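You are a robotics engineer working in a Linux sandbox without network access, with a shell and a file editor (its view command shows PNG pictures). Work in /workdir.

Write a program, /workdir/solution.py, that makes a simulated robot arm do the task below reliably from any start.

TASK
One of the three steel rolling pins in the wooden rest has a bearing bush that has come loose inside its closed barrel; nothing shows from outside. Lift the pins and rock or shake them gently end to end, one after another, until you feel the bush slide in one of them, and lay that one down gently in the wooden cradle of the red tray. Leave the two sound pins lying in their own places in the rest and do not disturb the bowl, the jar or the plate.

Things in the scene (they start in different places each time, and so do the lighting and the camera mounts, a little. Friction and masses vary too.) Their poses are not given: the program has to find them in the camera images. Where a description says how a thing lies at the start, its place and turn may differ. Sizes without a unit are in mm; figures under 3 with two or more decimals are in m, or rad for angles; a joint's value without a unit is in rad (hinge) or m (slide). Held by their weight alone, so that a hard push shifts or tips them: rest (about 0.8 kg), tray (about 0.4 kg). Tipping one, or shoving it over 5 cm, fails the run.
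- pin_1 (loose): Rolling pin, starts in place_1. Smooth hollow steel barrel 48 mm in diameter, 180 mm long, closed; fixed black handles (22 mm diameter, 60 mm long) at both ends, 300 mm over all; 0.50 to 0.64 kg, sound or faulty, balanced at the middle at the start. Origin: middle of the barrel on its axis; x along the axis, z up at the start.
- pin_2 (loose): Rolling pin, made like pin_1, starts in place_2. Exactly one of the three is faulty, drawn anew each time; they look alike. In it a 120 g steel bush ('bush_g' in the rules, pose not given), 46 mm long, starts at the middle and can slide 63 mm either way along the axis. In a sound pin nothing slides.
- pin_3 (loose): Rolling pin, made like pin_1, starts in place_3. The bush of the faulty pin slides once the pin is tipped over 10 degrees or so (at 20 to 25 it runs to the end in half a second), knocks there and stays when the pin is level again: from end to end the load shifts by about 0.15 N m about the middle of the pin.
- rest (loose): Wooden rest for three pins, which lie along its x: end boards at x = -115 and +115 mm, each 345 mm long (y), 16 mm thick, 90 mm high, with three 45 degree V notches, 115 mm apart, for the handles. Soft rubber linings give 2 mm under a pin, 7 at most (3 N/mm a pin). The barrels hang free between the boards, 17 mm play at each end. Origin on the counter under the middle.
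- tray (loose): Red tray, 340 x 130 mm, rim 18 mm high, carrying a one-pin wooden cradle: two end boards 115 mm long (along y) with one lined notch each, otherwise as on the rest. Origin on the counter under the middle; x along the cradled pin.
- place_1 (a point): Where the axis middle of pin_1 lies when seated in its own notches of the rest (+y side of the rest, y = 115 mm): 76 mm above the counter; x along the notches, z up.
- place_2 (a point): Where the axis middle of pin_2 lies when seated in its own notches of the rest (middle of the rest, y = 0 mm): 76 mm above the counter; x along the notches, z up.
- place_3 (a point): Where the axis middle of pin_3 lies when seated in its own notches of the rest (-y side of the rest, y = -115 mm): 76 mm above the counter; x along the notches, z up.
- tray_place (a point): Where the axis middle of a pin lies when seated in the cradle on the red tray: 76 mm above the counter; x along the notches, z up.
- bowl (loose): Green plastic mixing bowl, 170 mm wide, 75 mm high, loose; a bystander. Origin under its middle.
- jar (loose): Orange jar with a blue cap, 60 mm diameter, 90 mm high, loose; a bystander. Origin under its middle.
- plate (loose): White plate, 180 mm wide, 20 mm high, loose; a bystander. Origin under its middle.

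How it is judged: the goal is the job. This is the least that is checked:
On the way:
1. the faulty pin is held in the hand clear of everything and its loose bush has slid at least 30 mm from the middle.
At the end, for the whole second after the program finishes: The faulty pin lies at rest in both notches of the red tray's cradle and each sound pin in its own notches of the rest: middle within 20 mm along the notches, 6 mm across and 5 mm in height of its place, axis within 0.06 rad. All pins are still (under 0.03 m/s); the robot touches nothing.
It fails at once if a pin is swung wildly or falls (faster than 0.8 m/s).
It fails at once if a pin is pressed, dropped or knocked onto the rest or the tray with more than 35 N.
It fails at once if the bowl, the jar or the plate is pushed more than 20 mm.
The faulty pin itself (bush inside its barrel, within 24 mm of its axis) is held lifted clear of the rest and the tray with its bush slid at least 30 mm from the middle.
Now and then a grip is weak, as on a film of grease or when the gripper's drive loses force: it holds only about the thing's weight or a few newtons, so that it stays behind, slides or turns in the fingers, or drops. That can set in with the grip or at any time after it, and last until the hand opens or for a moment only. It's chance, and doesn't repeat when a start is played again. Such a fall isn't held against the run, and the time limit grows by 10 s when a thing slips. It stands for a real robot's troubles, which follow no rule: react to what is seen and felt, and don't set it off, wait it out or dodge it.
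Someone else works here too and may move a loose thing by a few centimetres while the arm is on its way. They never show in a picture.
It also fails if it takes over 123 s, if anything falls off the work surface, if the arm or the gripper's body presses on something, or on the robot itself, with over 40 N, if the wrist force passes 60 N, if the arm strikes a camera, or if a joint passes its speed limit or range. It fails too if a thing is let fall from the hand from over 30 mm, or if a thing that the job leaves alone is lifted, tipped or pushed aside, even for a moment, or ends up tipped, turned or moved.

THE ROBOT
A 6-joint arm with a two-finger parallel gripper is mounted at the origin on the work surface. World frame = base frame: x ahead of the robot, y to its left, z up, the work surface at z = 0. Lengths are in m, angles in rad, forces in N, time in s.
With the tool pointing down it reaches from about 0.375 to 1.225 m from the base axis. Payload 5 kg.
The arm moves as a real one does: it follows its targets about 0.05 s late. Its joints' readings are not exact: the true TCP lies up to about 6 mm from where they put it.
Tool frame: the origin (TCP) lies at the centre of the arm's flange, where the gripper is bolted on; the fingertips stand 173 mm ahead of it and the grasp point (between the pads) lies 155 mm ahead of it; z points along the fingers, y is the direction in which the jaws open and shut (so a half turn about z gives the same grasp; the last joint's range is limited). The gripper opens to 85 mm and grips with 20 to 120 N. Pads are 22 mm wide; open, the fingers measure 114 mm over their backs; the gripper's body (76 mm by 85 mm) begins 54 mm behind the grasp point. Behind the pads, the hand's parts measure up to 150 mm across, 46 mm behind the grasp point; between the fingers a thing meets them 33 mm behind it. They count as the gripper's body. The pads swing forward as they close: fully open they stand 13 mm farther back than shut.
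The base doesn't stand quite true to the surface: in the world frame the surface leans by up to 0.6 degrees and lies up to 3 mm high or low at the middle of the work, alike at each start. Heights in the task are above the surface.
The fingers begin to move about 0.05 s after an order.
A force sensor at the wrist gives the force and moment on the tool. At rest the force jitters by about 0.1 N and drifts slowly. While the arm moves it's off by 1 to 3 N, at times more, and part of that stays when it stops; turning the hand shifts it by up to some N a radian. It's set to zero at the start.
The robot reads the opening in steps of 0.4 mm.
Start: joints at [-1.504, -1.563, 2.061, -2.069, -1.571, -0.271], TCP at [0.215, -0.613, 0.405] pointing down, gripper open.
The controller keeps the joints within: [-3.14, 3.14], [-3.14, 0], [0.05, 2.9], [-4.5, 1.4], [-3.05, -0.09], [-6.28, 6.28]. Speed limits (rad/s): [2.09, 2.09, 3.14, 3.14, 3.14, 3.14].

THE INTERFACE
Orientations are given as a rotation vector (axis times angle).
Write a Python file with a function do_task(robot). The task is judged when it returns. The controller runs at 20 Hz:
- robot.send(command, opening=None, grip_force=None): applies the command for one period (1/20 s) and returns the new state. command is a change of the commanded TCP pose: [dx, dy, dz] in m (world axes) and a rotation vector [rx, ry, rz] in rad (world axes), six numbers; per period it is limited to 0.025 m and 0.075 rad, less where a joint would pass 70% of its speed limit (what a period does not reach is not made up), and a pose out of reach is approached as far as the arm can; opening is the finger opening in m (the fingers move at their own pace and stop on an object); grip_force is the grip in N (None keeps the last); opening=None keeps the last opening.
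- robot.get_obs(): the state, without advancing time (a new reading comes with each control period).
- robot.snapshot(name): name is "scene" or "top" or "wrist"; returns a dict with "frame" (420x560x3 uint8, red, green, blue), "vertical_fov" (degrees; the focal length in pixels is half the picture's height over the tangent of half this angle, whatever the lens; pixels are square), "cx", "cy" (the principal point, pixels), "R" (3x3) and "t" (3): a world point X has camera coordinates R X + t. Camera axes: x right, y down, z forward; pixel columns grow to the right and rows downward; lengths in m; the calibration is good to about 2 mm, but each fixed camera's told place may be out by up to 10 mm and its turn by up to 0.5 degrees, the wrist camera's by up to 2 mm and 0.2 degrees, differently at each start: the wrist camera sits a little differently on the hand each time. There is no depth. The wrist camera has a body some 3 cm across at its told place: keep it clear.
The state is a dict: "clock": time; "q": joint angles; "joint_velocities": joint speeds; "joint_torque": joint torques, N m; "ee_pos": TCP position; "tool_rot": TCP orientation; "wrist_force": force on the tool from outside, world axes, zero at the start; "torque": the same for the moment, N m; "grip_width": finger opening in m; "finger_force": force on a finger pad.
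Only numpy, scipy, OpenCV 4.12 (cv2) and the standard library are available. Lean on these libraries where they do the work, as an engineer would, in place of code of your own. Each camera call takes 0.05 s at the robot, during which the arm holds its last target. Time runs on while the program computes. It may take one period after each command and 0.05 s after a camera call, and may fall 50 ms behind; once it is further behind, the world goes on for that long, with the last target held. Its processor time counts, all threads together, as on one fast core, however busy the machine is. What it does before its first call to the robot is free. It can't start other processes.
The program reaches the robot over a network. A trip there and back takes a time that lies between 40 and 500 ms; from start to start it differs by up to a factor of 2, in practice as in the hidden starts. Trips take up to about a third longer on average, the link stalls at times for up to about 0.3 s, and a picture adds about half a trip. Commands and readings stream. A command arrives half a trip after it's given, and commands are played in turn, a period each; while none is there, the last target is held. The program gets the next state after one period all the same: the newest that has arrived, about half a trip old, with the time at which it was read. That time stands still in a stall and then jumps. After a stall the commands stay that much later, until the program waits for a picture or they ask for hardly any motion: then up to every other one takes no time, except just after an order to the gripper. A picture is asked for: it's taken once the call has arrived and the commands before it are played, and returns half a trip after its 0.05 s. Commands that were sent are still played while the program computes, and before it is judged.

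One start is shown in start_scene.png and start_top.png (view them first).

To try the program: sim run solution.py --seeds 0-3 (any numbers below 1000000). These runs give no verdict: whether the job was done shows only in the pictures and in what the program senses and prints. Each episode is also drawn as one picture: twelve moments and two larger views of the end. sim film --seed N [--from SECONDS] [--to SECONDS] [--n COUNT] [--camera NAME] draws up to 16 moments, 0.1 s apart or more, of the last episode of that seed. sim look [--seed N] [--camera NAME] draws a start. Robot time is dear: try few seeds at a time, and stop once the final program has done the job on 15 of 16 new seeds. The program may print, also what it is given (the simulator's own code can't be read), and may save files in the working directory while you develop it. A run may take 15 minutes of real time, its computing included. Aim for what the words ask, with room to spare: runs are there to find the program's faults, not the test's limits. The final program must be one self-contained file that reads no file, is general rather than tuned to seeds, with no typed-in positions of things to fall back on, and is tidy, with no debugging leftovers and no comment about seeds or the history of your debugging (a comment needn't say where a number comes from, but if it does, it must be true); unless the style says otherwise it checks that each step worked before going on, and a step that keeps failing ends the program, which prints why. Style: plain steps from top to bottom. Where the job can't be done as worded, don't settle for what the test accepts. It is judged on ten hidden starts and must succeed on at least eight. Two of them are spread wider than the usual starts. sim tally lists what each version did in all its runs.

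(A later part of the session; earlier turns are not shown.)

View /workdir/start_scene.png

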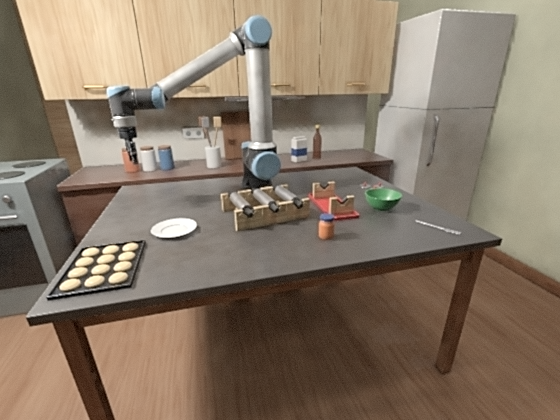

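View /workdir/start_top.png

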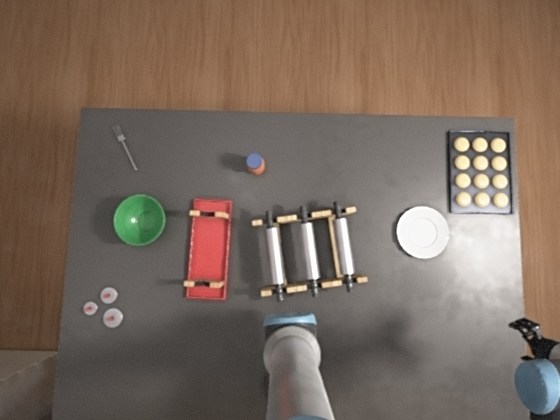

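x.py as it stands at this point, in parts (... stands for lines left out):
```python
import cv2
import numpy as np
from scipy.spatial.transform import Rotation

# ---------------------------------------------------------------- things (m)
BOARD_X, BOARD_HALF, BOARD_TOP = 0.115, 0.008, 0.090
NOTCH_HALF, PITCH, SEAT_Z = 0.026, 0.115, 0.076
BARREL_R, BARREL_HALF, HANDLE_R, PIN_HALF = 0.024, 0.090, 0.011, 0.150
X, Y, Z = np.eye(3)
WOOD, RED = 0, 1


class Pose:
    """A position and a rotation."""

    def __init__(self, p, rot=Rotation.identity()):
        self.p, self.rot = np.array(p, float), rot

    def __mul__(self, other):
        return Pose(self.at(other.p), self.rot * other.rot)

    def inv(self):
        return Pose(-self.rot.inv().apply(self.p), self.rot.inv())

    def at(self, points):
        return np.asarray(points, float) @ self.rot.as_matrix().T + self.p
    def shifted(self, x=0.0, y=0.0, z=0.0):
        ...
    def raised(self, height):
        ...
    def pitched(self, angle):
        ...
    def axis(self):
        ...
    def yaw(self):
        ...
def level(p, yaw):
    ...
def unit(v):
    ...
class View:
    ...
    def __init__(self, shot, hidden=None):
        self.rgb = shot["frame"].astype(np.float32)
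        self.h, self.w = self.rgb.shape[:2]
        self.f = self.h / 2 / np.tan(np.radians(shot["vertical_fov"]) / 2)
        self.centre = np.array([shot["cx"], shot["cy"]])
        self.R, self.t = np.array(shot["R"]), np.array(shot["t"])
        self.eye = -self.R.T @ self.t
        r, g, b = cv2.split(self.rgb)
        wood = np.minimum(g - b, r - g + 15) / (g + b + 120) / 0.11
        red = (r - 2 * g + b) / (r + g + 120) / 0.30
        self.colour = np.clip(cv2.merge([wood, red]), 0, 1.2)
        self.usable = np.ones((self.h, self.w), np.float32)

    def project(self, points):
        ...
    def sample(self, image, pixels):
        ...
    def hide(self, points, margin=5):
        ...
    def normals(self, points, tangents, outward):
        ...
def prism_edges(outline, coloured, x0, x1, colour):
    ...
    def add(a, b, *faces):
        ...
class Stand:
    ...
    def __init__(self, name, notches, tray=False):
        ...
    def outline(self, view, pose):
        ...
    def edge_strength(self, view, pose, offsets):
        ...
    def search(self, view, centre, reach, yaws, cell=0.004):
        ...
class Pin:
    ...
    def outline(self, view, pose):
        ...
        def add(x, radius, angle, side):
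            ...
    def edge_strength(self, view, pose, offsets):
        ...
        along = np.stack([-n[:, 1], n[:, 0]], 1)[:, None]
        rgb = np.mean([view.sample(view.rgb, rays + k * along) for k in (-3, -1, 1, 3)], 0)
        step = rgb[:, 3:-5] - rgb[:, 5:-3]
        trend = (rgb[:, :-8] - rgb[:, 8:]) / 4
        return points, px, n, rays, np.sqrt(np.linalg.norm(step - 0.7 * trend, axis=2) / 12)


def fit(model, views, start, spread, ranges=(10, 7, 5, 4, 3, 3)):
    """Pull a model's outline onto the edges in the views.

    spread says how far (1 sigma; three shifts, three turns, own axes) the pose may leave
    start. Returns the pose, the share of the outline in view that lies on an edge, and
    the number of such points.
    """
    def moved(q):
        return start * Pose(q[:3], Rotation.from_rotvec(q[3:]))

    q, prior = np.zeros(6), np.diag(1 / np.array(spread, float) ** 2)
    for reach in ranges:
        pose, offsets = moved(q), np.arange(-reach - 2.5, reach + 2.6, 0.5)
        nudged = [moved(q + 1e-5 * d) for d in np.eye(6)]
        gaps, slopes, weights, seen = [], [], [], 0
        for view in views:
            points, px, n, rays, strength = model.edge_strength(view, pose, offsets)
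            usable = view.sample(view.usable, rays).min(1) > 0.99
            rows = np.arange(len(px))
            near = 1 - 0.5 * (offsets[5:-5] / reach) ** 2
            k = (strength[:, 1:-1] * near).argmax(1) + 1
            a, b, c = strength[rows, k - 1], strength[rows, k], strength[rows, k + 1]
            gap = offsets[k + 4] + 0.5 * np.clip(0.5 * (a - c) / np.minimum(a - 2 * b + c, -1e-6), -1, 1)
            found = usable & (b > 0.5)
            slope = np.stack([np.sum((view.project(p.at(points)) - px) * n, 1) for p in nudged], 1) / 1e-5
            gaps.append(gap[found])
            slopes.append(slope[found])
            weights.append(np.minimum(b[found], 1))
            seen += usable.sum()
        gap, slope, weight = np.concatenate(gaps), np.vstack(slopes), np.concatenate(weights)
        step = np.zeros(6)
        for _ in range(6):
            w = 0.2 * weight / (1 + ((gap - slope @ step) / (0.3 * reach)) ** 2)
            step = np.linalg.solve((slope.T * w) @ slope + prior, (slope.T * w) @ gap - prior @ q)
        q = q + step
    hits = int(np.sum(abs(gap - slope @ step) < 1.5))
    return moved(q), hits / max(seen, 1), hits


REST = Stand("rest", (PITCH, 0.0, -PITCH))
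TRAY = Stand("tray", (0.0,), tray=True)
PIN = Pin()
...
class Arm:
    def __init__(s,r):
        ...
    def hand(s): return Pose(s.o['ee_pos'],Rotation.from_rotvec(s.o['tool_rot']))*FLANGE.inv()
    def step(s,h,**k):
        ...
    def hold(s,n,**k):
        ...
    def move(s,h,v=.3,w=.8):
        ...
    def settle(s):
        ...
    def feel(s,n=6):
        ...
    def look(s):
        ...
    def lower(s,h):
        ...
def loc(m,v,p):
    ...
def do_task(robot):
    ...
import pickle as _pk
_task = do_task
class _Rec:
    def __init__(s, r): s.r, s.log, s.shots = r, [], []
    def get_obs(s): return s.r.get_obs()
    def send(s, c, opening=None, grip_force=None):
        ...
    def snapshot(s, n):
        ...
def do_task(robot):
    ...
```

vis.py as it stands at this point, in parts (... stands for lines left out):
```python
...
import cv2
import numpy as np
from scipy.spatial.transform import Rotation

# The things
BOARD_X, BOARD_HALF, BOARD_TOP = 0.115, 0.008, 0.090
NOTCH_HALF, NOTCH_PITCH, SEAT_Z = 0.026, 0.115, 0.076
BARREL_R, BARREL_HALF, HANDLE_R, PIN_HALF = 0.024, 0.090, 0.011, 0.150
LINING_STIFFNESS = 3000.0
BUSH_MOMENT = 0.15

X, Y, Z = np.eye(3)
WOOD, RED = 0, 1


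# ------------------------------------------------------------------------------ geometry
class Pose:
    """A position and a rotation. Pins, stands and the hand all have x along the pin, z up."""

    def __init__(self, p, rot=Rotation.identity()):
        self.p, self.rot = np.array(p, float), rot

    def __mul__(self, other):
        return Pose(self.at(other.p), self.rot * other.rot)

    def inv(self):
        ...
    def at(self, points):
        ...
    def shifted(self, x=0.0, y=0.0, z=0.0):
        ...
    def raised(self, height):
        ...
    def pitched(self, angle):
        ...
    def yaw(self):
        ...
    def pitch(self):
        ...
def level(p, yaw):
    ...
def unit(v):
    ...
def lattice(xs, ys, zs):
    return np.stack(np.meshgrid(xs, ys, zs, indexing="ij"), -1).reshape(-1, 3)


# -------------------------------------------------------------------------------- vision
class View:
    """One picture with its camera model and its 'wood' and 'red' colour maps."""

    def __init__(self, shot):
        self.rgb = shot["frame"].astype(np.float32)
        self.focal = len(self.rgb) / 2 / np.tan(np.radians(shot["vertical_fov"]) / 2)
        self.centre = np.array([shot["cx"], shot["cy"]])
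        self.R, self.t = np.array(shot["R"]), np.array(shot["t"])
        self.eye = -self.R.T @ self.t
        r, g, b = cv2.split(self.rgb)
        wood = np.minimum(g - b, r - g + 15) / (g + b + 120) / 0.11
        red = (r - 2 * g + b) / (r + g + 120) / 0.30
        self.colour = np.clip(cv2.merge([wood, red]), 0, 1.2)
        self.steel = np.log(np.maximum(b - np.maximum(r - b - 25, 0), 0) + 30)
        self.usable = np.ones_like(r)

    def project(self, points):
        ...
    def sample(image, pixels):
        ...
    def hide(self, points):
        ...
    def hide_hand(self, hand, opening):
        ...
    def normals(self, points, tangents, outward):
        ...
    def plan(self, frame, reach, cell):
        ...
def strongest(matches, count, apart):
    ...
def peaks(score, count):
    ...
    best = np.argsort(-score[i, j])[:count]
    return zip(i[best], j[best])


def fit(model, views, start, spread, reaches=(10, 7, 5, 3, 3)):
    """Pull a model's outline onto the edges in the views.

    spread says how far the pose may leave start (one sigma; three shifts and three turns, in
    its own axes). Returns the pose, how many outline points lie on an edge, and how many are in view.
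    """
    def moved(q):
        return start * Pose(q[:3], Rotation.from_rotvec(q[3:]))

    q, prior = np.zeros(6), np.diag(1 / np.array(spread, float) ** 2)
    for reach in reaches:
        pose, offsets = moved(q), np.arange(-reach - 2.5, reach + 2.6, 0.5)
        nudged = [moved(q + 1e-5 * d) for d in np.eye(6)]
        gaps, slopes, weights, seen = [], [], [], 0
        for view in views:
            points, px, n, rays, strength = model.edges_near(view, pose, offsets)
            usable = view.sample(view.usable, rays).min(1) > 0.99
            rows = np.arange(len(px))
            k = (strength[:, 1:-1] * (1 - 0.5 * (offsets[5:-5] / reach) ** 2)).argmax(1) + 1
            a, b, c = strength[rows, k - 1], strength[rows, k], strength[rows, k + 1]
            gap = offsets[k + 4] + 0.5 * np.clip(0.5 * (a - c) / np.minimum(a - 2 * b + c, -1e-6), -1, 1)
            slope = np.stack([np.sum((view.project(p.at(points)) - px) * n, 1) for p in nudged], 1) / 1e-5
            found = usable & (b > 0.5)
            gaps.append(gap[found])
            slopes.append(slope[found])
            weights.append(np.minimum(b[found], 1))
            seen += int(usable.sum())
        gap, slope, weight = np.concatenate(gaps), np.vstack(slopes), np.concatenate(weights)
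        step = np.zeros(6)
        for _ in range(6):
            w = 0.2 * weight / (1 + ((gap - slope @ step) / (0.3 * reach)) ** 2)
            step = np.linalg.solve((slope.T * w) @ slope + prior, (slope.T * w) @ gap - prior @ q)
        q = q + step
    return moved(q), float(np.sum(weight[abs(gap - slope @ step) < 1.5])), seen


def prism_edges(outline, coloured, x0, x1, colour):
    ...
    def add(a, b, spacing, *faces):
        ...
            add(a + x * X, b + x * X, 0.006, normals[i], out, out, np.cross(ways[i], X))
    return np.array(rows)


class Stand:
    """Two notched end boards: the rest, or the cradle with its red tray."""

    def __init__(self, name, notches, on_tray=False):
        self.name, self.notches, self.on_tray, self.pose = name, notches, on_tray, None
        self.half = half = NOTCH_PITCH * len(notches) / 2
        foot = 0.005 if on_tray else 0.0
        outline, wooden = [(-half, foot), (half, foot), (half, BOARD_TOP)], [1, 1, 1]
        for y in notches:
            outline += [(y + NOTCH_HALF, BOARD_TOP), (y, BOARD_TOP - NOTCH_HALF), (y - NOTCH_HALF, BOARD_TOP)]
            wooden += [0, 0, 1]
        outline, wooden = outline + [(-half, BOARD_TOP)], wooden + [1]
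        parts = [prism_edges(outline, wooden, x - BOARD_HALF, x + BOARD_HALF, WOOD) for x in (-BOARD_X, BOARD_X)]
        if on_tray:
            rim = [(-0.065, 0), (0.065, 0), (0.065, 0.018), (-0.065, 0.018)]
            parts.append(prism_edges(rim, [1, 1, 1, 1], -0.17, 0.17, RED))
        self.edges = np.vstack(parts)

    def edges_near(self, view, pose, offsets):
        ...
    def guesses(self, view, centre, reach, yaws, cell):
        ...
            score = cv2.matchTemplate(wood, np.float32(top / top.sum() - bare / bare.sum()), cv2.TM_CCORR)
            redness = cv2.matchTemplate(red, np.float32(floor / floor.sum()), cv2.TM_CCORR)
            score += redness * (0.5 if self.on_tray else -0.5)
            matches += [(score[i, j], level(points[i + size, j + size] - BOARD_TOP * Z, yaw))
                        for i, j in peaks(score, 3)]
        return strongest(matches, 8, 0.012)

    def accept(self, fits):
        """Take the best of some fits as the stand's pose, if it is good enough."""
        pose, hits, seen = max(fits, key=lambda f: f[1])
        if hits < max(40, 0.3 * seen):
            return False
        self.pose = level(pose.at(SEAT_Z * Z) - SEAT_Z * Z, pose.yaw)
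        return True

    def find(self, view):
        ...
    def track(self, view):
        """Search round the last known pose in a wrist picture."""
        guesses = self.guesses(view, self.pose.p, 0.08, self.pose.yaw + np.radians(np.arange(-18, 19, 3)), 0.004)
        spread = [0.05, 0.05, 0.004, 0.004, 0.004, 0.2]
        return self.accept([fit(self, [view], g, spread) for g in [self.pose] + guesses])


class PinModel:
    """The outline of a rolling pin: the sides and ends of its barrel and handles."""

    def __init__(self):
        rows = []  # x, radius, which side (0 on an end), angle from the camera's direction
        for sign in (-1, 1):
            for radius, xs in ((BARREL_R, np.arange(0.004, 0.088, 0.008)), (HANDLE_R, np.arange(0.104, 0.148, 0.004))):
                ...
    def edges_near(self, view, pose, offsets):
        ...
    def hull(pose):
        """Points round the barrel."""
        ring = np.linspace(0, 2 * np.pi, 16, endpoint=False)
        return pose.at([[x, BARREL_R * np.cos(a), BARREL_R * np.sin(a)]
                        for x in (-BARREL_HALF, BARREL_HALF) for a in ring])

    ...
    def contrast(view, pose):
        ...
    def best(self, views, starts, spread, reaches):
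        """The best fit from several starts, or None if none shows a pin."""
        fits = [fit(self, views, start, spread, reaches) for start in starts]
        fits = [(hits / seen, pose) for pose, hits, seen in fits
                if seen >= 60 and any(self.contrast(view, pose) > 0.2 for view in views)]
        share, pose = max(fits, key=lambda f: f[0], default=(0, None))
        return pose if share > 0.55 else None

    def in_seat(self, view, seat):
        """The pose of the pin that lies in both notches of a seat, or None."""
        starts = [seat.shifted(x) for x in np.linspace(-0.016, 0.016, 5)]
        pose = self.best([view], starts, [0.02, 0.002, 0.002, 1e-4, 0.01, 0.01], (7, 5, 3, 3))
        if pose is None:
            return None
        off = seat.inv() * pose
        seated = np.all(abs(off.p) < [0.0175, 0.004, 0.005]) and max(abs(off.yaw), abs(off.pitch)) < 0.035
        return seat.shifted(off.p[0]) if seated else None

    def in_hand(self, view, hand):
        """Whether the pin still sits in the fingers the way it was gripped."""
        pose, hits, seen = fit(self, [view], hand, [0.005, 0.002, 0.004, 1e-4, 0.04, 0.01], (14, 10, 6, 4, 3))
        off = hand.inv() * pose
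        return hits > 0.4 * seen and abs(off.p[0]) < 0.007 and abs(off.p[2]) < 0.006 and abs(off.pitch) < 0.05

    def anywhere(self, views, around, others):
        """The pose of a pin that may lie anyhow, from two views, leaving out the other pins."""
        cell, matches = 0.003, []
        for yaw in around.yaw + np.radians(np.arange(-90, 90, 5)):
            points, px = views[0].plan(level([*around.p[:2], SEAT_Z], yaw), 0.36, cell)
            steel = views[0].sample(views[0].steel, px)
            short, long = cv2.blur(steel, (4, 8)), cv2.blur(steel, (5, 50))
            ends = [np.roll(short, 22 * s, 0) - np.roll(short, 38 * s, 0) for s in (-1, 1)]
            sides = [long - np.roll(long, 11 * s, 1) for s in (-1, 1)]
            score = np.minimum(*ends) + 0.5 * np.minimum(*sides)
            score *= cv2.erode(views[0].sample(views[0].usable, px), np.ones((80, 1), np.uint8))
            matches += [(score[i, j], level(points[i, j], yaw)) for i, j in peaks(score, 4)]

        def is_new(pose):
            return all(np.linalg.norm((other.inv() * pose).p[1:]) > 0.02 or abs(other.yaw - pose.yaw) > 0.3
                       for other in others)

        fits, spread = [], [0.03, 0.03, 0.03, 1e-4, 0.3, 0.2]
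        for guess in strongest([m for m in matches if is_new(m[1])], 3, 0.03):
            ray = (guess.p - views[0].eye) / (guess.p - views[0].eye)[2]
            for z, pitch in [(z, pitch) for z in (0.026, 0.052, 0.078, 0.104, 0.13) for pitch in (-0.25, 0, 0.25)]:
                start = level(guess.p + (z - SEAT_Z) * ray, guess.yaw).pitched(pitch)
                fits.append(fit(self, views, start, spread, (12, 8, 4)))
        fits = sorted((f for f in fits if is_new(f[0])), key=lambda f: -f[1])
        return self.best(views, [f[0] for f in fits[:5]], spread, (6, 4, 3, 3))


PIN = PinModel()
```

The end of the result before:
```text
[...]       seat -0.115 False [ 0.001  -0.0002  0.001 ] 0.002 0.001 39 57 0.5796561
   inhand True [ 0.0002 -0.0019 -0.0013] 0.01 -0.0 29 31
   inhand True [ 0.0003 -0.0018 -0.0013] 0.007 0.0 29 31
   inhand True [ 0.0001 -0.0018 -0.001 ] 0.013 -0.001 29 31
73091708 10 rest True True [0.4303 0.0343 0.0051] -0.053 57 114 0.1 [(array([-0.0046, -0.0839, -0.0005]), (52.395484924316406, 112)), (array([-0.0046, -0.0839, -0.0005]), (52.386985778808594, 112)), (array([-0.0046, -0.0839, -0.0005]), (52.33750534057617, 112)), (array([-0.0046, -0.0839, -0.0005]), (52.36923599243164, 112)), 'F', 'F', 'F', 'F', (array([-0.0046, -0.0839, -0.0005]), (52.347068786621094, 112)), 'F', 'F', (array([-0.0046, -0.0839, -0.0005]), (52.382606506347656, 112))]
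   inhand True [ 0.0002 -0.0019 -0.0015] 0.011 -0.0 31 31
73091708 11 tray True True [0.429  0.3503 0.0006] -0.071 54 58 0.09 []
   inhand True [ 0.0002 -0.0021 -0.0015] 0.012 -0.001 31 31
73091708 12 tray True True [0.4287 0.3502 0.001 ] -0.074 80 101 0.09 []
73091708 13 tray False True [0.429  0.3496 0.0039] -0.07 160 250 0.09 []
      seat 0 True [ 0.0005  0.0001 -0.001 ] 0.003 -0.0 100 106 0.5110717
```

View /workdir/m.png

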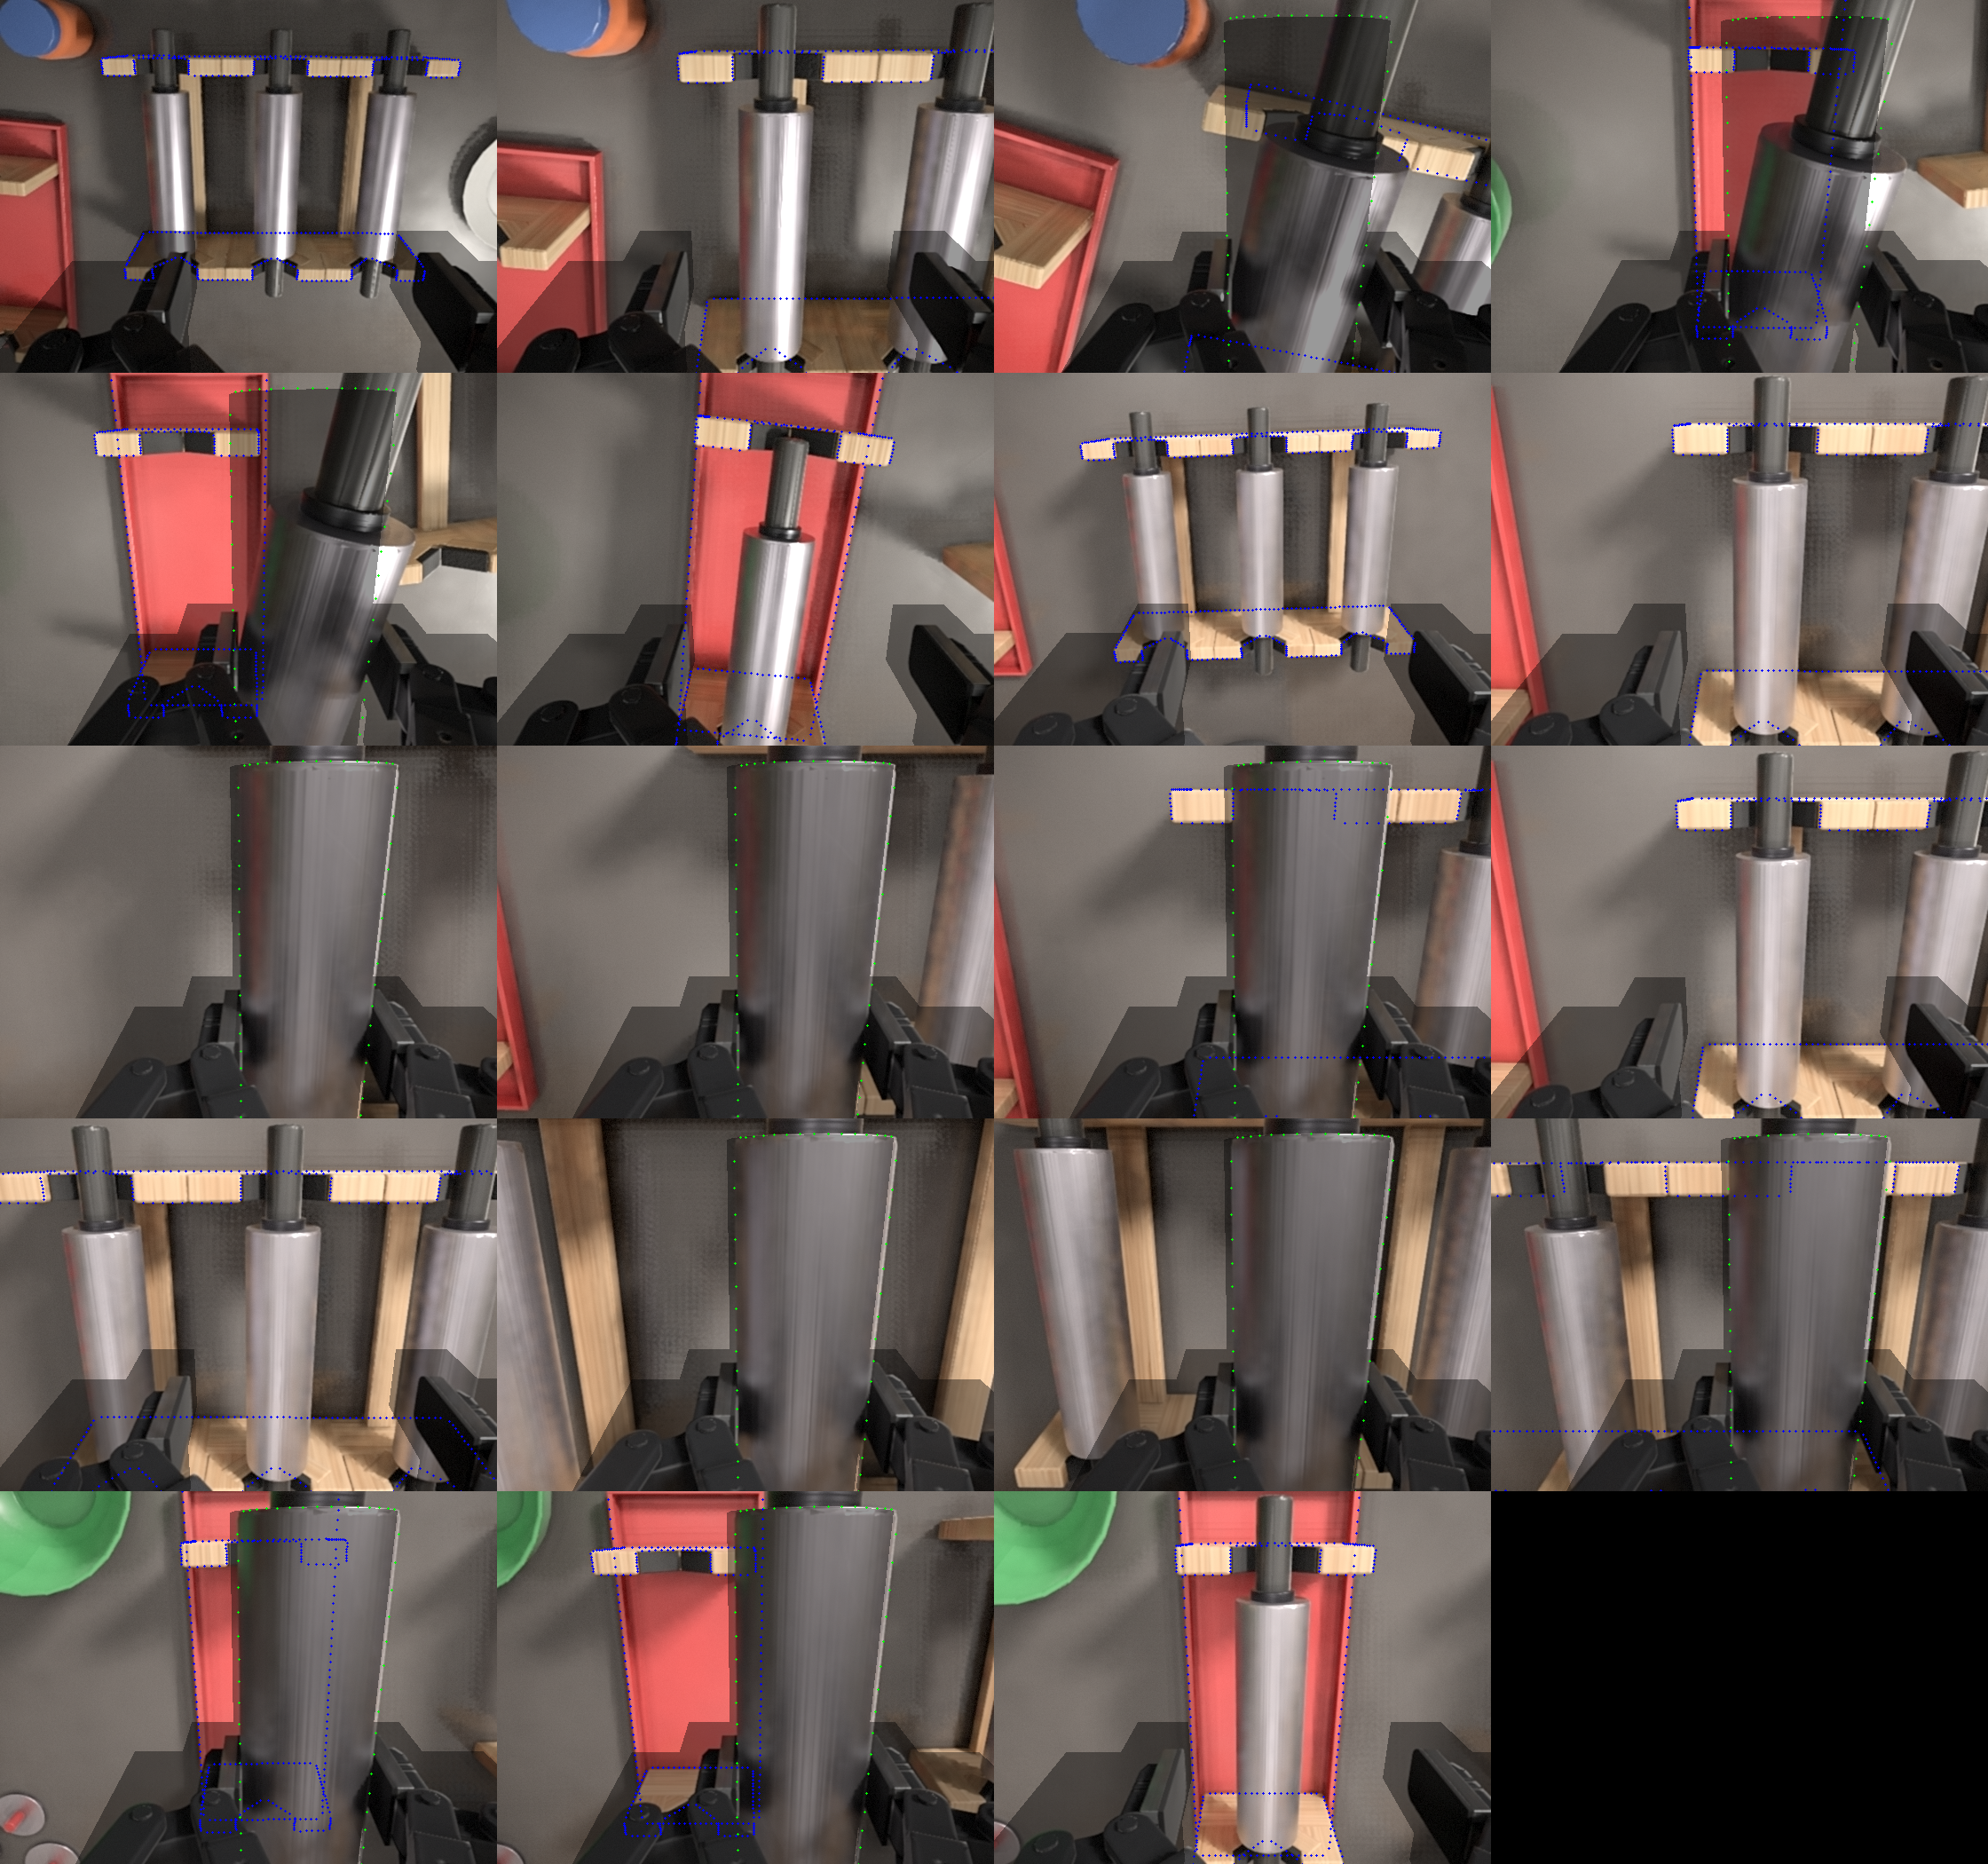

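```bash
cd /workdir; python3 - <<'E'
s=open('vis.py').read()
def rep(a,b):
    global s
    assert s.count(a)==1,a
    s=s.replace(a,b)
rep('''def fit(model, views''','''class Fit:
    """A fitted pose, the model's outline points in view, and how well each lies on an edge (0 to 1)."""

    def __init__(self, pose, points, hits):
        self.pose, self.points, self.hits = pose, points, hits

    def share(self, which=slice(None)):
        return self.hits[which].sum() / max(len(self.hits[which]), 1)

    @property
    def merit(self):
        return self.hits.sum() - 0.3 * len(self.hits)


def fit(model, views''')
rep('''    spread says how far the pose may leave start (one sigma; three shifts and three turns, in
    its own axes). Returns the pose, how many outline points lie on an edge, and how many are in view.
''','''    spread says how far the pose may leave start: one sigma of three shifts and three turns, in
    its own axes. reaches says how many pixels away each round looks for an edge.
''')
a=s.index("        gaps, slopes, weights, seen = [], [], [], 0");b=s.index("        step = np.zeros(6)")
s=s[:a]+'''        found = []
        for view in views:
            points, px, n, rays, strength = model.edges_near(view, pose, offsets)
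            usable = view.sample(view.usable, rays).min(1) > 0.99
            rows = np.arange(len(px))
            k = (strength[:, 1:-1] * (1 - 0.5 * (offsets[5:-5] / reach) ** 2)).argmax(1) + 1
            a, b, c = strength[rows, k - 1], strength[rows, k], strength[rows, k + 1]
            gap = offsets[k + 4] + 0.5 * np.clip(0.5 * (a - c) / np.minimum(a - 2 * b + c, -1e-6), -1, 1)
            slope = np.stack([np.sum((view.project(p.at(points)) - px) * n, 1) for p in nudged], 1) / 1e-5
            found.append([v[usable] for v in (points, gap, slope, np.minimum(b, 1) * (b > 0.5))])
        points, gap, slope, weight = (np.concatenate(v) for v in zip(*found))
'''+s[b:]
rep("    return moved(q), float(np.sum(weight[abs(gap - slope @ step) < 1.5])), seen","    return Fit(moved(q), points, weight * (abs(gap - slope @ step) < 1.5))")
a=s.index("    def accept(self, fits)");b=s.index("class PinModel")
s=s[:a]+'''    def accept(self, result, least_share):
        """Take a fit as the stand's pose if both the notch sides and the other edges agree with it."""
        x, _, z = result.points.T
        across = (z > BOARD_TOP - 1e-4) & (abs(abs(x) - BOARD_X) < BOARD_HALF - 1e-4)
        if result.hits.sum() < 25 or result.share(across) < least_share or result.share(~across) < 0.25:
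            return False
        self.pose = level(result.pose.at(SEAT_Z * Z) - SEAT_Z * Z, result.pose.yaw)
        return True

    def find(self, view):
        """Search the whole workspace in the top camera's picture."""
        guesses = self.guesses(view, np.array([0.7, 0, 0]), 0.6, np.radians(np.arange(-80, 81, 5)), 0.006)
        fits = [fit(self, [view], guess, [0.05, 0.05, 1e-4, 1e-4, 1e-4, 0.2], (4, 3, 3)) for guess in guesses]
        return self.accept(max(fits, key=lambda f: f.merit), 0.25)

    def search(self, view):
        """Search round the last known pose in a wrist picture."""
        guesses = self.guesses(view, self.pose.p, 0.09, self.pose.yaw + np.radians(np.arange(-21, 22, 3)), 0.004)
        fits = [fit(self, [view], guess, [0.05, 0.05, 0.004, 0.004, 0.004, 0.2]) for guess in [self.pose] + guesses]
        return self.accept(max(fits, key=lambda f: f.merit), 0.5)

    def confirm(self, view):
        """Check and refine the known pose in a close wrist picture."""
        return self.accept(fit(self, [view], self.pose, [0.01, 0.01, 0.002, 0.003, 0.003, 0.02]), 0.6)

    def boxes(self):
        """The solid parts, each as its middle's pose and its half sizes."""
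        boxes = [(self.pose.shifted(x, 0, BOARD_TOP / 2), [BOARD_HALF, self.half, BOARD_TOP / 2])
                 for x in (-BOARD_X, BOARD_X)]
        if self.on_tray:
            boxes += [(self.pose.shifted(0, y, 0.009), [0.17, 0.003, 0.009]) for y in (-0.062, 0.062)]
        return boxes


'''+s[b:]
rep('''        """Points round the barrel."""''','''        """Points a little outside the barrel."""''')
rep('''[[x, BARREL_R * np.cos(a), BARREL_R * np.sin(a)]
                        for x in (-BARREL_HALF, BARREL_HALF) for a in ring])''','''[[x, (BARREL_R + 0.001) * np.cos(a), (BARREL_R + 0.001) * np.sin(a)]
                        for x in (-BARREL_HALF - 0.01, BARREL_HALF + 0.01) for a in ring])''')
a=s.index("        fits = [(hits / seen");b=s.index("    def in_seat")
s=s[:a]+'''        fits = [f for f in fits if len(f.hits) >= 60 and f.share() > 0.55
                and any(self.contrast(view, f.pose) > 0.2 for view in views)]
        return max(fits, key=Fit.share).pose if fits else None

'''+s[b:]
a=s.index("    def in_hand");b=s.index("    def anywhere")
s=s[:a]+'''    def in_hand(self, view, hand):
        """The pin's pose relative to the hand if it still sits the way it was gripped, or None."""
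        result = fit(self, [view], hand, [0.005, 0.002, 0.004, 1e-4, 0.04, 0.01], (14, 10, 6, 4, 3))
        off, on_end = hand.inv() * result.pose, result.points[:, 0] > BARREL_HALF - 1e-4
        seen = result.share(~on_end) > 0.35 and (on_end.sum() < 8 or result.share(on_end) > 0.4)
        return off if seen and np.all(abs(off.p) < [0.007, 0.005, 0.007]) and abs(off.pitch) < 0.06 else None

'''+s[b:]
rep("if is_new(f[0])), key=lambda f: -f[1])","if is_new(f.pose)), key=lambda f: -f.merit)")
rep("[f[0] for f in fits[:5]]","[f.pose for f in fits[:5]]")
rep('''    def __init__(self, name, notches, on_tray=False):
        self.name, self.notches, self.on_tray, self.pose = name, notches, on_tray, None
''','''    def __init__(self, name, notches, overview, on_tray=False):
        self.name, self.notches, self.overview, self.on_tray = name, notches, overview, on_tray
        self.pose = None
''')
rep('''    def __init__(self, shot):''','''    def __init__(self, shot, camera_shift=np.zeros(3)):''')
rep('''        self.R, self.t = np.array(shot["R"]), np.array(shot["t"])
''','''        self.R = np.array(shot["R"])
        self.t = np.array(shot["t"]) - self.R @ camera_shift
''')
rep('''BUSH_MOMENT = 0.15
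''','''BUSH_MOMENT = 0.15

# The way of working
PERIOD = 0.05
GRASP_DEPTH = 0.156  # from the flange to the axis of a held pin
OPEN, SHUT = 0.085, 0.030
FIRM_GRIP, LIGHT_GRIP = 70.0, 20.0
LIFT = 0.095  # keeps the low handle above the boards while the pin is tipped
TIP = np.radians(25)
TIME_LIMIT = 123.0
''')
rep('''WOOD, RED = 0, 1

''','''WOOD, RED = 0, 1


class Failure(Exception):
    """A step keeps failing, and the program ends."""


class Mishap(Exception):
    """A try at handling a pin went wrong. The hand is empty, and it can try again."""

''')
open('vis.py','w').write(s)
E
cat > act.py <<'E'


# ----------------------------------------------------------------------------------- arm
class Arm:
    """Moves the hand: the frame between the pads in which a gripped pin lies."""

    FLANGE = Pose(GRASP_DEPTH * Z, Rotation.from_rotvec(np.pi * X))

    def __init__(self, robot):
        self.robot, self.obs = robot, robot.get_obs()
        self.goal = self.hand
        self.holding = False
        self.empty_force = np.zeros(3)
        self.camera_offset = 0.0  # of the wrist camera from its told place, along the jaws

    @property
    def hand(self):
        return Pose(self.obs["ee_pos"], Rotation.from_rotvec(self.obs["tool_rot"])) * self.FLANGE.inv()

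    def step(self, goal, **gripper):
        old, new = self.goal * self.FLANGE, goal * self.FLANGE
        self.obs = self.robot.send(np.r_[new.p - old.p, (new.rot * old.rot.inv()).as_rotvec()], **gripper)
        self.goal = goal
        if self.holding and self.obs["grip_width"] < 0.038:
            self.holding = False
            raise Mishap("the pin slipped out of the fingers")

    def hold(self, periods, **gripper):
        for _ in range(periods):
            self.step(self.goal, **gripper)

    def move(self, goal, speed=0.3):
        """A straight move that starts and stops smoothly."""
        start = self.goal
        shift, turn = goal.p - start.p, (goal.rot * start.rot.inv()).as_rotvec()
        distance, angle = np.linalg.norm(shift), np.linalg.norm(turn)
        duration = max(np.pi / 2 * distance / speed, np.pi / 2 * angle / 0.8, 2.5 * np.sqrt(distance))
        periods = int(np.ceil(duration / PERIOD))
        for i in range(periods):
            u = 0.5 - 0.5 * np.cos(np.pi * (i + 1) / periods)
            self.step(Pose(start.p + u * shift, Rotation.from_rotvec(u * turn) * start.rot))

    def is_there(self):
        off = self.goal.inv() * self.hand
        return np.linalg.norm(off.p) < 0.003 and off.rot.magnitude() < 0.01

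    def settle(self):
        """Wait until the readings, which come late, show the hand at rest at its goal."""
        for _ in range(2):
            for _ in range(50):
                self.hold(1)
                if self.is_there() and np.abs(self.obs["joint_velocities"]).max() < 0.012:
                    return
            goal, self.goal = self.goal, self.hand
            self.move(goal, 0.05)
        raise Failure("the arm does not reach its goal")

    def feel(self):
        """The force and the moment at the wrist with the hand at rest, in world axes."""
        self.settle()
        readings = {}
        for _ in range(30):
            self.hold(1)
            readings[self.obs["clock"]] = np.r_[self.obs["wrist_force"], self.obs["torque"]]
            if len(readings) == 6:
                break
        return np.split(np.median(list(readings.values()), 0), 2)

    def look(self):
        """A wrist picture with the hand at rest."""
        self.hold(4)
        shot = self.robot.snapshot("wrist")
        self.obs = self.robot.get_obs()
        if not self.is_there():
            self.settle()
            shot = self.robot.snapshot("wrist")
        view = View(shot, self.camera_offset * self.goal.rot.apply(Y))
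        view.hide_hand(self.goal, self.obs["grip_width"])
        return view

    def close(self):
        """Close the fingers, slowly where they meet the barrel. Returns whether they grip it."""
        self.hold(4, opening=0.058, grip_force=FIRM_GRIP)
        for opening in np.linspace(0.056, 0.044, 8):
            self.hold(1, opening=opening)
        for _ in range(30):
            self.hold(1, opening=SHUT)
            if self.obs["finger_force"] > 0.6 * FIRM_GRIP:
                break
        self.holding = 0.042 < self.obs["grip_width"] < 0.052 and self.obs["finger_force"] > 0.6 * FIRM_GRIP
        return self.holding

    def open(self, opening=OPEN):
        self.holding = False
        for _ in range(60):
            self.hold(1, opening=opening, grip_force=FIRM_GRIP)
            if abs(self.obs["grip_width"] - opening) < 0.006:
                return
        raise Failure("the fingers do not open")

    def rise(self, height):
        """Straight up to at least this height, and upright."""
        self.move(self.goal.raised(max(height - self.goal.p[2], 0)), 0.2)
        self.move(level(self.goal.p, self.goal.yaw))


# ------------------------------------------------------------------------------- looking
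class Seat:
    """A pair of notches in a stand."""

    def __init__(self, stand, y, name):
        self.stand, self.y, self.name = stand, y, name

    @property
    def pose(self):
        return self.stand.pose.shifted(0, self.y, SEAT_Z)


def survey(arm, stand):
    """Find a stand anew from high enough to allow for its having been moved."""
    for aside, higher in ((0, 0), (-0.06, 0.08), (0.12, 0.08)):
        arm.move(stand.pose.shifted(*stand.overview).shifted(0, aside, higher), 0.25 if arm.holding else 0.45)
        view = arm.look()
        if arm.holding:
            view.hide(PIN.hull(arm.goal))
        if stand.search(view):
            return view
    raise Failure(f"the wrist camera cannot find the {stand.name}")


def look_at(arm, seat, height):
    """A close picture from above a seat, with the stand's pose brought up to date."""
    for _ in range(3):
        arm.move(seat.pose.shifted(0.045, 0, height))
        view = arm.look()
        background = copy.copy(view)
        if arm.holding:
            background.usable = view.usable.copy()
            background.hide(PIN.hull(arm.goal))
        if seat.stand.confirm(background):
            return view
        before = seat.pose
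        survey(arm, seat.stand)
        off = before.inv() * seat.pose
        if np.linalg.norm(off.p) < 0.006 and abs(off.yaw) < 0.03:
            arm.move(seat.pose.shifted(0.045, 0, height))
            return arm.look()
        print(f"The {seat.stand.name} has been moved by {1000 * np.linalg.norm(off.p):.0f} mm.")
    raise Failure(f"the {seat.stand.name} is never where it was last seen")


def find_stray(arm, last_seen, others):
    """Look for a pin that is in no seat, in pairs of pictures round where it was last seen."""
    def look_round(centre):
        x, y = centre.p[:2] * np.clip(np.hypot(*centre.p[:2]), 0.42, 1.0) / np.hypot(*centre.p[:2])
        views = []
        for aside in (-0.07, 0.07):
            arm.move(level([x, y, 0.38], np.clip(centre.yaw, -1.2, 1.2)).shifted(0.06, aside), 0.45)
            views.append(arm.look())
        return PIN.anywhere(views, centre, others) or PIN.anywhere(views[::-1], centre, others)

    for x, y in ((0, 0), (0, 0.25), (0, -0.25), (0.2, 0), (-0.2, 0)):
        centre = last_seen.shifted(x, y)
        pin = look_round(centre)
        if pin and np.linalg.norm((pin.p - centre.p)[:2]) > 0.12:
            pin = look_round(level(pin.p, pin.yaw))
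        if pin:
            return level(pin.p, pin.yaw).pitched(pin.pitch)
    raise Failure("a pin has slipped away and cannot be found")


def clearest_grasp(pin, stands, others, opening):
    """The grasp of a stray pin, leaning to either side, that keeps clearest of what is near."""
    boxes = [box for stand in stands for box in stand.boxes()]
    boxes += [(other, [BARREL_HALF, BARREL_R, BARREL_R]) for other in others] + [(Pose(-Z), [9, 9, 1])]
    backs = np.array([-1, 1]) * (opening / 2 + 0.015)
    hand = np.vstack([lattice([-0.011, 0.011], backs, np.arange(-0.012, 0.04, 0.008)),
                      lattice(np.linspace(-0.03, 0.03, 5), np.linspace(-0.07, 0.07, 15), [0.046, 0.07])])

    def clearance(grasp):
        points = grasp.at(hand)
        return min(np.max(abs(box.inv().at(points)) - half, 1).min() for box, half in boxes)

    pin = pin.raised(max(BARREL_R + 0.002 - pin.p[2], 0))
    grasps = [Pose(pin.p, pin.rot * Rotation.from_rotvec(lean * X)) for lean in (0, 0.15, -0.15, 0.3, -0.3, 0.5, -0.5)]
    grasp = max(grasps, key=lambda g: min(clearance(g), 0.006))
    if clearance(grasp) < -0.004:
        raise Failure("a pin has fallen where the fingers cannot reach round it")
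    return grasp


# ------------------------------------------------------------------------------ handling
def pick_up(arm, grasp):
    """Grip the barrel and lift it. Returns the pin's weight."""
    arm.move(grasp.shifted(z=0.06))
    arm.move(grasp, 0.12)
    arm.empty_force, _ = arm.feel()
    blocked = np.linalg.norm(arm.empty_force) > 10
    if blocked or not arm.close():
        if not blocked:
            arm.open(0.068)
        arm.move(grasp.shifted(z=0.06), 0.12)
        raise Mishap("the hand met something on its way down" if blocked else "the fingers got no firm grip")
    arm.rise(max(SEAT_Z + LIFT, grasp.p[2] + 0.06))
    return weigh(arm)[0]


def weigh(arm):
    """The held pin's weight, and the moment about the jaws' axis."""
    force, moment = arm.feel()
    weight = arm.empty_force[2] - force[2]
    if weight < 2.0:
        arm.holding = False
        raise Mishap("the pin's weight is not on the hand")
    return weight, moment @ arm.goal.rot.apply(Y)


def rock(arm):
    """Tip the pin to each end in turn. Returns how far its moment shifts between the two."""
    upright, moments = arm.goal, []
    for tip in (TIP, -TIP):
        arm.move(upright.pitched(tip))
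        arm.hold(10)
        arm.move(upright)
        moments.append(weigh(arm)[1])
    return moments[0] - moments[1]


def sits_true(arm, seat):
    """Look from above a seat. Returns whether the pin still sits in the fingers as it was gripped."""
    off = PIN.in_hand(look_at(arm, seat, LIFT), arm.goal)
    if off is None:
        print("The pin has shifted in the fingers.")
        return False
    # The jaws centre the pin, so what is seen off centre is the camera's own error.
    error = off.p[1]
    arm.camera_offset -= error
    seat.stand.pose = seat.stand.pose.shifted(0, -error)
    return True


def lay_down(arm, seat, true_in_hand):
    """Lower the pin until the notches carry it, and let go."""
    weight, _ = weigh(arm)
    hanging = arm.empty_force[2] - weight
    arm.move(seat.pose.raised(0.05), 0.2)
    arm.move(seat.pose.raised(0.010 if true_in_hand else 0.028), 0.1)
    arm.hold(1, opening=SHUT, grip_force=LIGHT_GRIP)  # lets a tilted pin level itself in the notches
    arm.settle()
    for _ in range(300):
        carried, height = arm.obs["wrist_force"][2] - hanging, arm.hand.p[2]
        if carried > weight - 0.7 and height < seat.pose.p[2] + 0.026:
            break
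        if height < seat.pose.p[2] - 0.012:
            raise Failure(f"the pin finds no support in the {seat.stand.name}")
        # Readings come late: never lead the last one by more than the linings can give.
        lead = 0.0035 if carried < 1.5 else max(weight + 2 - carried, 1) / LINING_STIFFNESS
        arm.step(arm.goal.raised(np.clip(height - lead - arm.goal.p[2], -0.0006, 0.0006)))
    else:
        raise Failure(f"the pin does not come to rest in the {seat.stand.name}")
    arm.move(arm.goal.raised(height - arm.goal.p[2]))
    arm.open()


def sort_pin(arm, home, cradle, homes, faulty=None):
    """Test the pin of one seat, unless its state is known, and see it into its proper seat.

    Returns whether it is the faulty one.
    """
    others = [seat for seat in homes if seat is not home]
    lies_in, last_seen = home, home.pose
    for tries_left in range(5, -1, -1):
        pin = PIN.in_seat(look_at(arm, lies_in, 0.125), lies_in.pose)
        if pin and faulty is not None and lies_in is (cradle if faulty else home):
            return faulty
        if not tries_left:
            break
        if pin is None:
            print(f"{home.name} is not in its notches; looking for it.")
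            neighbours = [seat.pose for seat in others]
            stray = find_stray(arm, last_seen, neighbours)
            pin = clearest_grasp(stray, [home.stand, cradle.stand], neighbours, 0.068)
            arm.move(pin.shifted(z=0.15))
            arm.open(0.068)
        try:
            pick_up(arm, pin)
            if faulty is None:
                arm.move(home.pose.raised(LIFT), 0.2)
                shift = rock(arm)
                true_in_hand = sits_true(arm, home)
                print(f"{home.name}: the moment shifts by {shift:.3f} N m.")
                if true_in_hand and abs(shift) < BUSH_MOMENT / 3:
                    faulty = False
                elif true_in_hand and abs(shift - BUSH_MOMENT) < BUSH_MOMENT / 2.5:
                    faulty = True
            elif not faulty:
                true_in_hand = sits_true(arm, home)
            if faulty:
                survey(arm, cradle.stand)
                lies_in = cradle
                true_in_hand = sits_true(arm, cradle)
            lay_down(arm, lies_in, true_in_hand)
        except Mishap as mishap:
            print(f"{home.name}: {mishap}.")
        last_seen = level(arm.hand.p, arm.hand.yaw)
        arm.open()
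        arm.rise(SEAT_Z + 0.07)
    raise Failure(f"{home.name} could not be tested and put in its place")


def sort_pins(robot):
    arm = Arm(robot)
    rest = Stand("rest", (NOTCH_PITCH, 0.0, -NOTCH_PITCH), overview=(0.06, 0.0, 0.36))
    tray = Stand("tray", (0.0,), overview=(0.05, -0.07, 0.23), on_tray=True)
    homes = [Seat(rest, y, f"pin_{i + 1}") for i, y in enumerate(rest.notches)]
    cradle = Seat(tray, 0.0, "cradle")

    # 1. Find the rest and the tray from above, then the rest from near by.
    for _ in range(3):
        top = View(robot.snapshot("top"))
        if rest.find(top) and tray.find(top):
            break
    else:
        raise Failure("the top camera does not show both the rest and the tray")
    survey(arm, rest)

    # 2. Rock the pins one after another. Sound ones go back, the faulty one goes to the tray.
    for home in 2 * homes[::-1]:
        if sort_pin(arm, home, cradle, homes):
            break
    else:
        raise Failure("no bush was felt to slide in any pin")

    # 3. Check that the sound pins still lie in their own notches.
    if arm.obs["clock"] < TIME_LIMIT - 8:
        view = survey(arm, rest)
        for seat in [seat for seat in homes if seat is not home and not PIN.in_seat(view, seat.pose)]:
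            sort_pin(arm, seat, cradle, homes, faulty=False)
    print(f"Done: {home.name} has the loose bush and lies in the tray.")


def do_task(robot):
    try:
        sort_pins(robot)
    except Failure as why:
        print(f"Stopped: {why}.")
E
sed -i 's/^import cv2$/import copy\n\nimport cv2/' vis.py
cat > rec.py <<'E'


import pickle as _pk
np.set_printoptions(precision=4,suppress=True,linewidth=200)
_task = do_task
_acc=Stand.accept
def _accept(s,r,l):
    x,_,z=r.points.T;ac=(z>BOARD_TOP-1e-4)&(abs(abs(x)-BOARD_X)<BOARD_HALF-1e-4);old=s.pose;ok=_acc(s,r,l)
    print(f'  [{_R.get_obs()["clock"]:.1f}] {s.name} {l} {ok} hits {r.hits.sum():.0f} {r.share(ac):.2f} {r.share(~ac):.2f}',(s.pose.p if old is None or not ok else np.round(1000*(s.pose.p-old.p),1)) if s.pose else None,round(r.pose.yaw,3));return ok
Stand.accept=_accept
_ih=PinModel.in_hand
def _inh(s,v,h):
    r=fit(s,[v],h,[0.005, 0.002, 0.004, 1e-4, 0.04, 0.01], (14, 10, 6, 4, 3));o=h.inv()*r.pose;e=r.points[:,0]>.0899
    print(f'     inhand {np.round(o.p*1000,1)} {o.pitch:.3f} sides {r.share(~e):.2f} end {r.share(e):.2f}/{e.sum()}');return _ih(s,v,h)
PinModel.in_hand=_inh
_is=PinModel.in_seat
def _ins(s,v,p):
    q=_is(s,v,p);print('     seat',None if q is None else round((p.inv()*q).p[0]*1000,1));return q
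PinModel.in_seat=_ins
class _Rec:
    def __init__(s, r): s.r, s.log, s.shots = r, [], []
    def get_obs(s): return s.r.get_obs()
    def send(s, c, opening=None, grip_force=None):
        o = s.r.send(c, opening=opening, grip_force=grip_force); s.log.append(dict(o, cmd=np.array(c), op=opening)); return o
    def snapshot(s, n):
        x = s.r.snapshot(n); s.shots.append(dict(x, name=n, obs=s.r.get_obs())); return x
def do_task(robot):
    global _R
    r = _R = _Rec(robot)
    try: _task(r)
    finally:
        k = int(r.shots[0]['frame'].sum()); print('rec', k, 'end', robot.get_obs()['clock'])
        _pk.dump((r.shots, r.log), open('d/r_%d.pk' % k, 'wb'))
E
mkdir -p old; cp d/r_* old/
cat vis.py act.py > solution.py; cat solution.py rec.py > x.py; sim run x.py --seeds 0-2
```

```text
seed 0: ran (76.4 s, 0.97 s of it while the program computed)
  peaks (forces smoothed over 0.04 s; joint_speed as a share of its limit): {'wrist_N': 8.37, 'joint_speed': 0.36}
  printed:
      [0.4] rest 0.25 True hits 264 0.76 0.59 [ 0.5641 -0.171   0.    ] -0.202
      [0.5] tray 0.25 True hits 246 0.93 0.73 [0.5456 0.2478 0.    ] 0.079
      [3.3] rest 0.5 True hits 150 0.59 0.43 [-7.2 -6.5  4.1] -0.197
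      [5.0] rest 0.6 True hits 104 0.63 0.52 [ 0.1 -0.5  1.1] -0.196
         seat 0.2
      [16.4] rest 0.6 True hits 43 0.64 0.44 [-0.2 -1.2  0. ] -0.196
         inhand [-0.4 -1.6 -2.1] 0.005 sides 0.99 end 0.97/15
    pin_3: the moment shifts by -0.001 N m.
      [21.3] rest 0.6 False hits 96 0.54 0.49 [ 0.5571 -0.1777  0.0052] -0.196
      [23.2] rest 0.5 True hits 158 0.58 0.45 [-0.3  0.6 -0.8] -0.197
         seat 0.1
      [26.4] rest 0.6 False hits 84 0.42 0.39 [ 0.5569 -0.1771  0.0044] -0.198
      [28.1] rest 0.5 True hits 158 0.58 0.46 [-0.   0.  -0.1] -0.197
         seat 1.0
      [41.6] rest 0.6 True hits 50 0.67 0.41 [ 0.8 -0.2  0.1] -0.196
         inhand [-0.2 -0.1 -2.9] 0.012 sides 0.87 end 0.91/15
    pin_2: the moment shifts by -0.010 N m.
      [47.1] rest 0.6 False hits 83 0.43 0.38 [ 0.5577 -0.1772  0.0044] -0.198
      [48.7] rest 0.5 True hits 159 0.57 0.46 [-0.8  0.3 -0. ] -0.197
         seat 0.9
      [51.7] rest 0.6 True hits 95 0.62 0.49 [1.  0.3 0.1] -0.196
         seat 0.3
      [63.3] rest 0.6 True hits 48 1.00 0.74 [ 0.1 -0.1 -0.7] -0.197
         inhand [-0.3 -0.4 -2. ] 0.004 sides 0.88 end 0.98/15
    pin_1: the moment shifts by 0.149 N m.
      [65.6] tray 0.5 True hits 76 0.67 0.82 [-5.2 -3.7  0. ] 0.089
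      [67.0] tray 0.6 True hits 44 1.00 0.85 [ 0.1 -0.1 -0.2] 0.089
         inhand [-0.4 -0.1 -2. ] 0.009 sides 1.00 end 1.00/15
      [72.3] tray 0.6 True hits 150 0.75 0.59 [ 0.  -0.5  3.2] 0.089
         seat -0.0
      [74.9] rest 0.5 True hits 170 0.66 0.47 [-1.2 -0.2  0.3] -0.198
         seat 0.3
         seat 0.1
    Done: pin_1 has the loose bush and lies in the tray.
    rec 81082524 end 74.9083
seed 1: ran (65.68 s, 0.92 s of it while the program computed)
  peaks (forces smoothed over 0.04 s; joint_speed as a share of its limit): {'wrist_N': 7.48, 'joint_speed': 0.3}
  printed:
      [0.5] rest 0.25 True hits 252 0.52 0.63 [ 0.5416 -0.1358  0.    ] 0.18
      [0.6] tray 0.25 True hits 251 0.64 0.79 [0.4903 0.206  0.    ] -0.033
      [4.2] rest 0.5 True hits 169 0.69 0.46 [  7.  -18.5   4.2] 0.175
      [6.2] rest 0.6 False hits 84 0.58 0.39 [ 0.5485 -0.1543  0.0042] 0.177
      [8.1] rest 0.5 True hits 159 0.65 0.45 [-0.  -0.2  0.1] 0.176
         seat 0.3
      [22.4] rest 0.6 False hits 37 0.50 0.45 [ 0.5485 -0.1545  0.0043] 0.182
      [24.6] rest 0.5 True hits 96 0.75 0.59 [ 0.1  0.1 -0.6] 0.177
         inhand [-0.1  0.3 -0.3] 0.008 sides 0.93 end 0.89/15
    pin_3: the moment shifts by 0.008 N m.
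      [33.2] rest 0.6 False hits 83 0.60 0.40 [ 0.5486 -0.1547  0.0037] 0.177
      [35.2] rest 0.5 True hits 157 0.65 0.44 [-0.1 -0.1  0.5] 0.176
         seat 0.0
      [38.7] rest 0.6 True hits 75 0.61 0.30 [0.6 0.6 0.3] 0.176
         seat 0.2
      [51.1] rest 0.6 True hits 51 0.67 0.42 [ 0.1 -0.3 -0.6] 0.178
         inhand [-0.4 -0.1 -1.2] 0.009 sides 0.98 end 0.92/15
    pin_2: the moment shifts by 0.148 N m.
      [53.9] tray 0.5 True hits 61 0.93 0.68 [ 10.  -16.1   1.9] -0.041
      [55.4] tray 0.6 True hits 47 1.00 0.92 [0.  0.3 0. ] -0.038
         inhand [-0.5 -0.4 -1.7] 0.011 sides 0.96 end 0.91/15
      [61.8] tray 0.6 True hits 147 0.68 0.58 [ 0.1 -0.1  1.3] -0.039
         seat -0.7
      [64.2] rest 0.5 True hits 172 0.65 0.51 [-0.7  0.1  0.7] 0.177
         seat 0.4
         seat -0.1
    Done: pin_2 has the loose bush and lies in the tray.
    rec 83771368 end 64.1583
seed 2: ran (40.28 s, 0.82 s of it while the program computed)
  peaks (forces smoothed over 0.04 s; joint_speed as a share of its limit): {'wrist_N': 8.97, 'joint_speed': 0.37}; upsets: ['tray was moved 19 mm at 26.1 s']
  printed:
      [0.4] rest 0.25 True hits 284 0.79 0.64 [ 0.599  -0.1307  0.    ] -0.166
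      [0.6] tray 0.25 True hits 250 0.87 0.76 [0.5868 0.2737 0.    ] -0.189
      [3.7] rest 0.5 True hits 164 0.56 0.50 [-11.8  -7.4   3.4] -0.169
      [5.4] rest 0.6 True hits 103 0.60 0.52 [-0.   0.   0.3] -0.169
         seat 0.3
      [17.5] rest 0.6 False hits 35 0.53 0.40 [ 0.5872 -0.1381  0.0037] -0.169
      [19.8] rest 0.5 True hits 101 0.73 0.66 [-0.4 -1.1  0. ] -0.167
         inhand [-0.5 -1.2 -0.5] 0.003 sides 0.93 end 0.97/15
    pin_3: the moment shifts by 0.142 N m.
      [25.4] tray 0.5 True hits 74 0.67 0.82 [-7.1 -5.3 -0. ] -0.182
      [26.9] tray 0.6 False hits 19 0.00 0.41 [ 0.5797  0.2684 -0.    ] -0.183
      [28.5] tray 0.5 True hits 52 0.67 0.93 [16.8 -9.2 -0. ] -0.182
    The tray has been moved by 19 mm.
      [29.9] tray 0.6 True hits 44 1.00 0.83 [-0.3  0.4 -0.1] -0.181
         inhand [-0.4 -0.6 -1. ] 0.004 sides 0.94 end 1.00/15
      [36.3] tray 0.6 True hits 155 0.64 0.62 [-0.2 -0.5  2.5] -0.182
         seat 0.3
      [38.8] rest 0.5 True hits 206 0.78 0.59 [0.1 0.5 0.2] -0.168
         seat 0.6
         seat 0.4
    Done: pin_3 has the loose bush and lies in the tray.
    rec 73270800 end 38.775
seed 0 drawn, picture: /workdir/pics/film_10_0.png
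seed 1 drawn, picture: /workdir/pics/film_10_1.png
seed 2 drawn, picture: /workdir/pics/film_10_2.png
3 run
```

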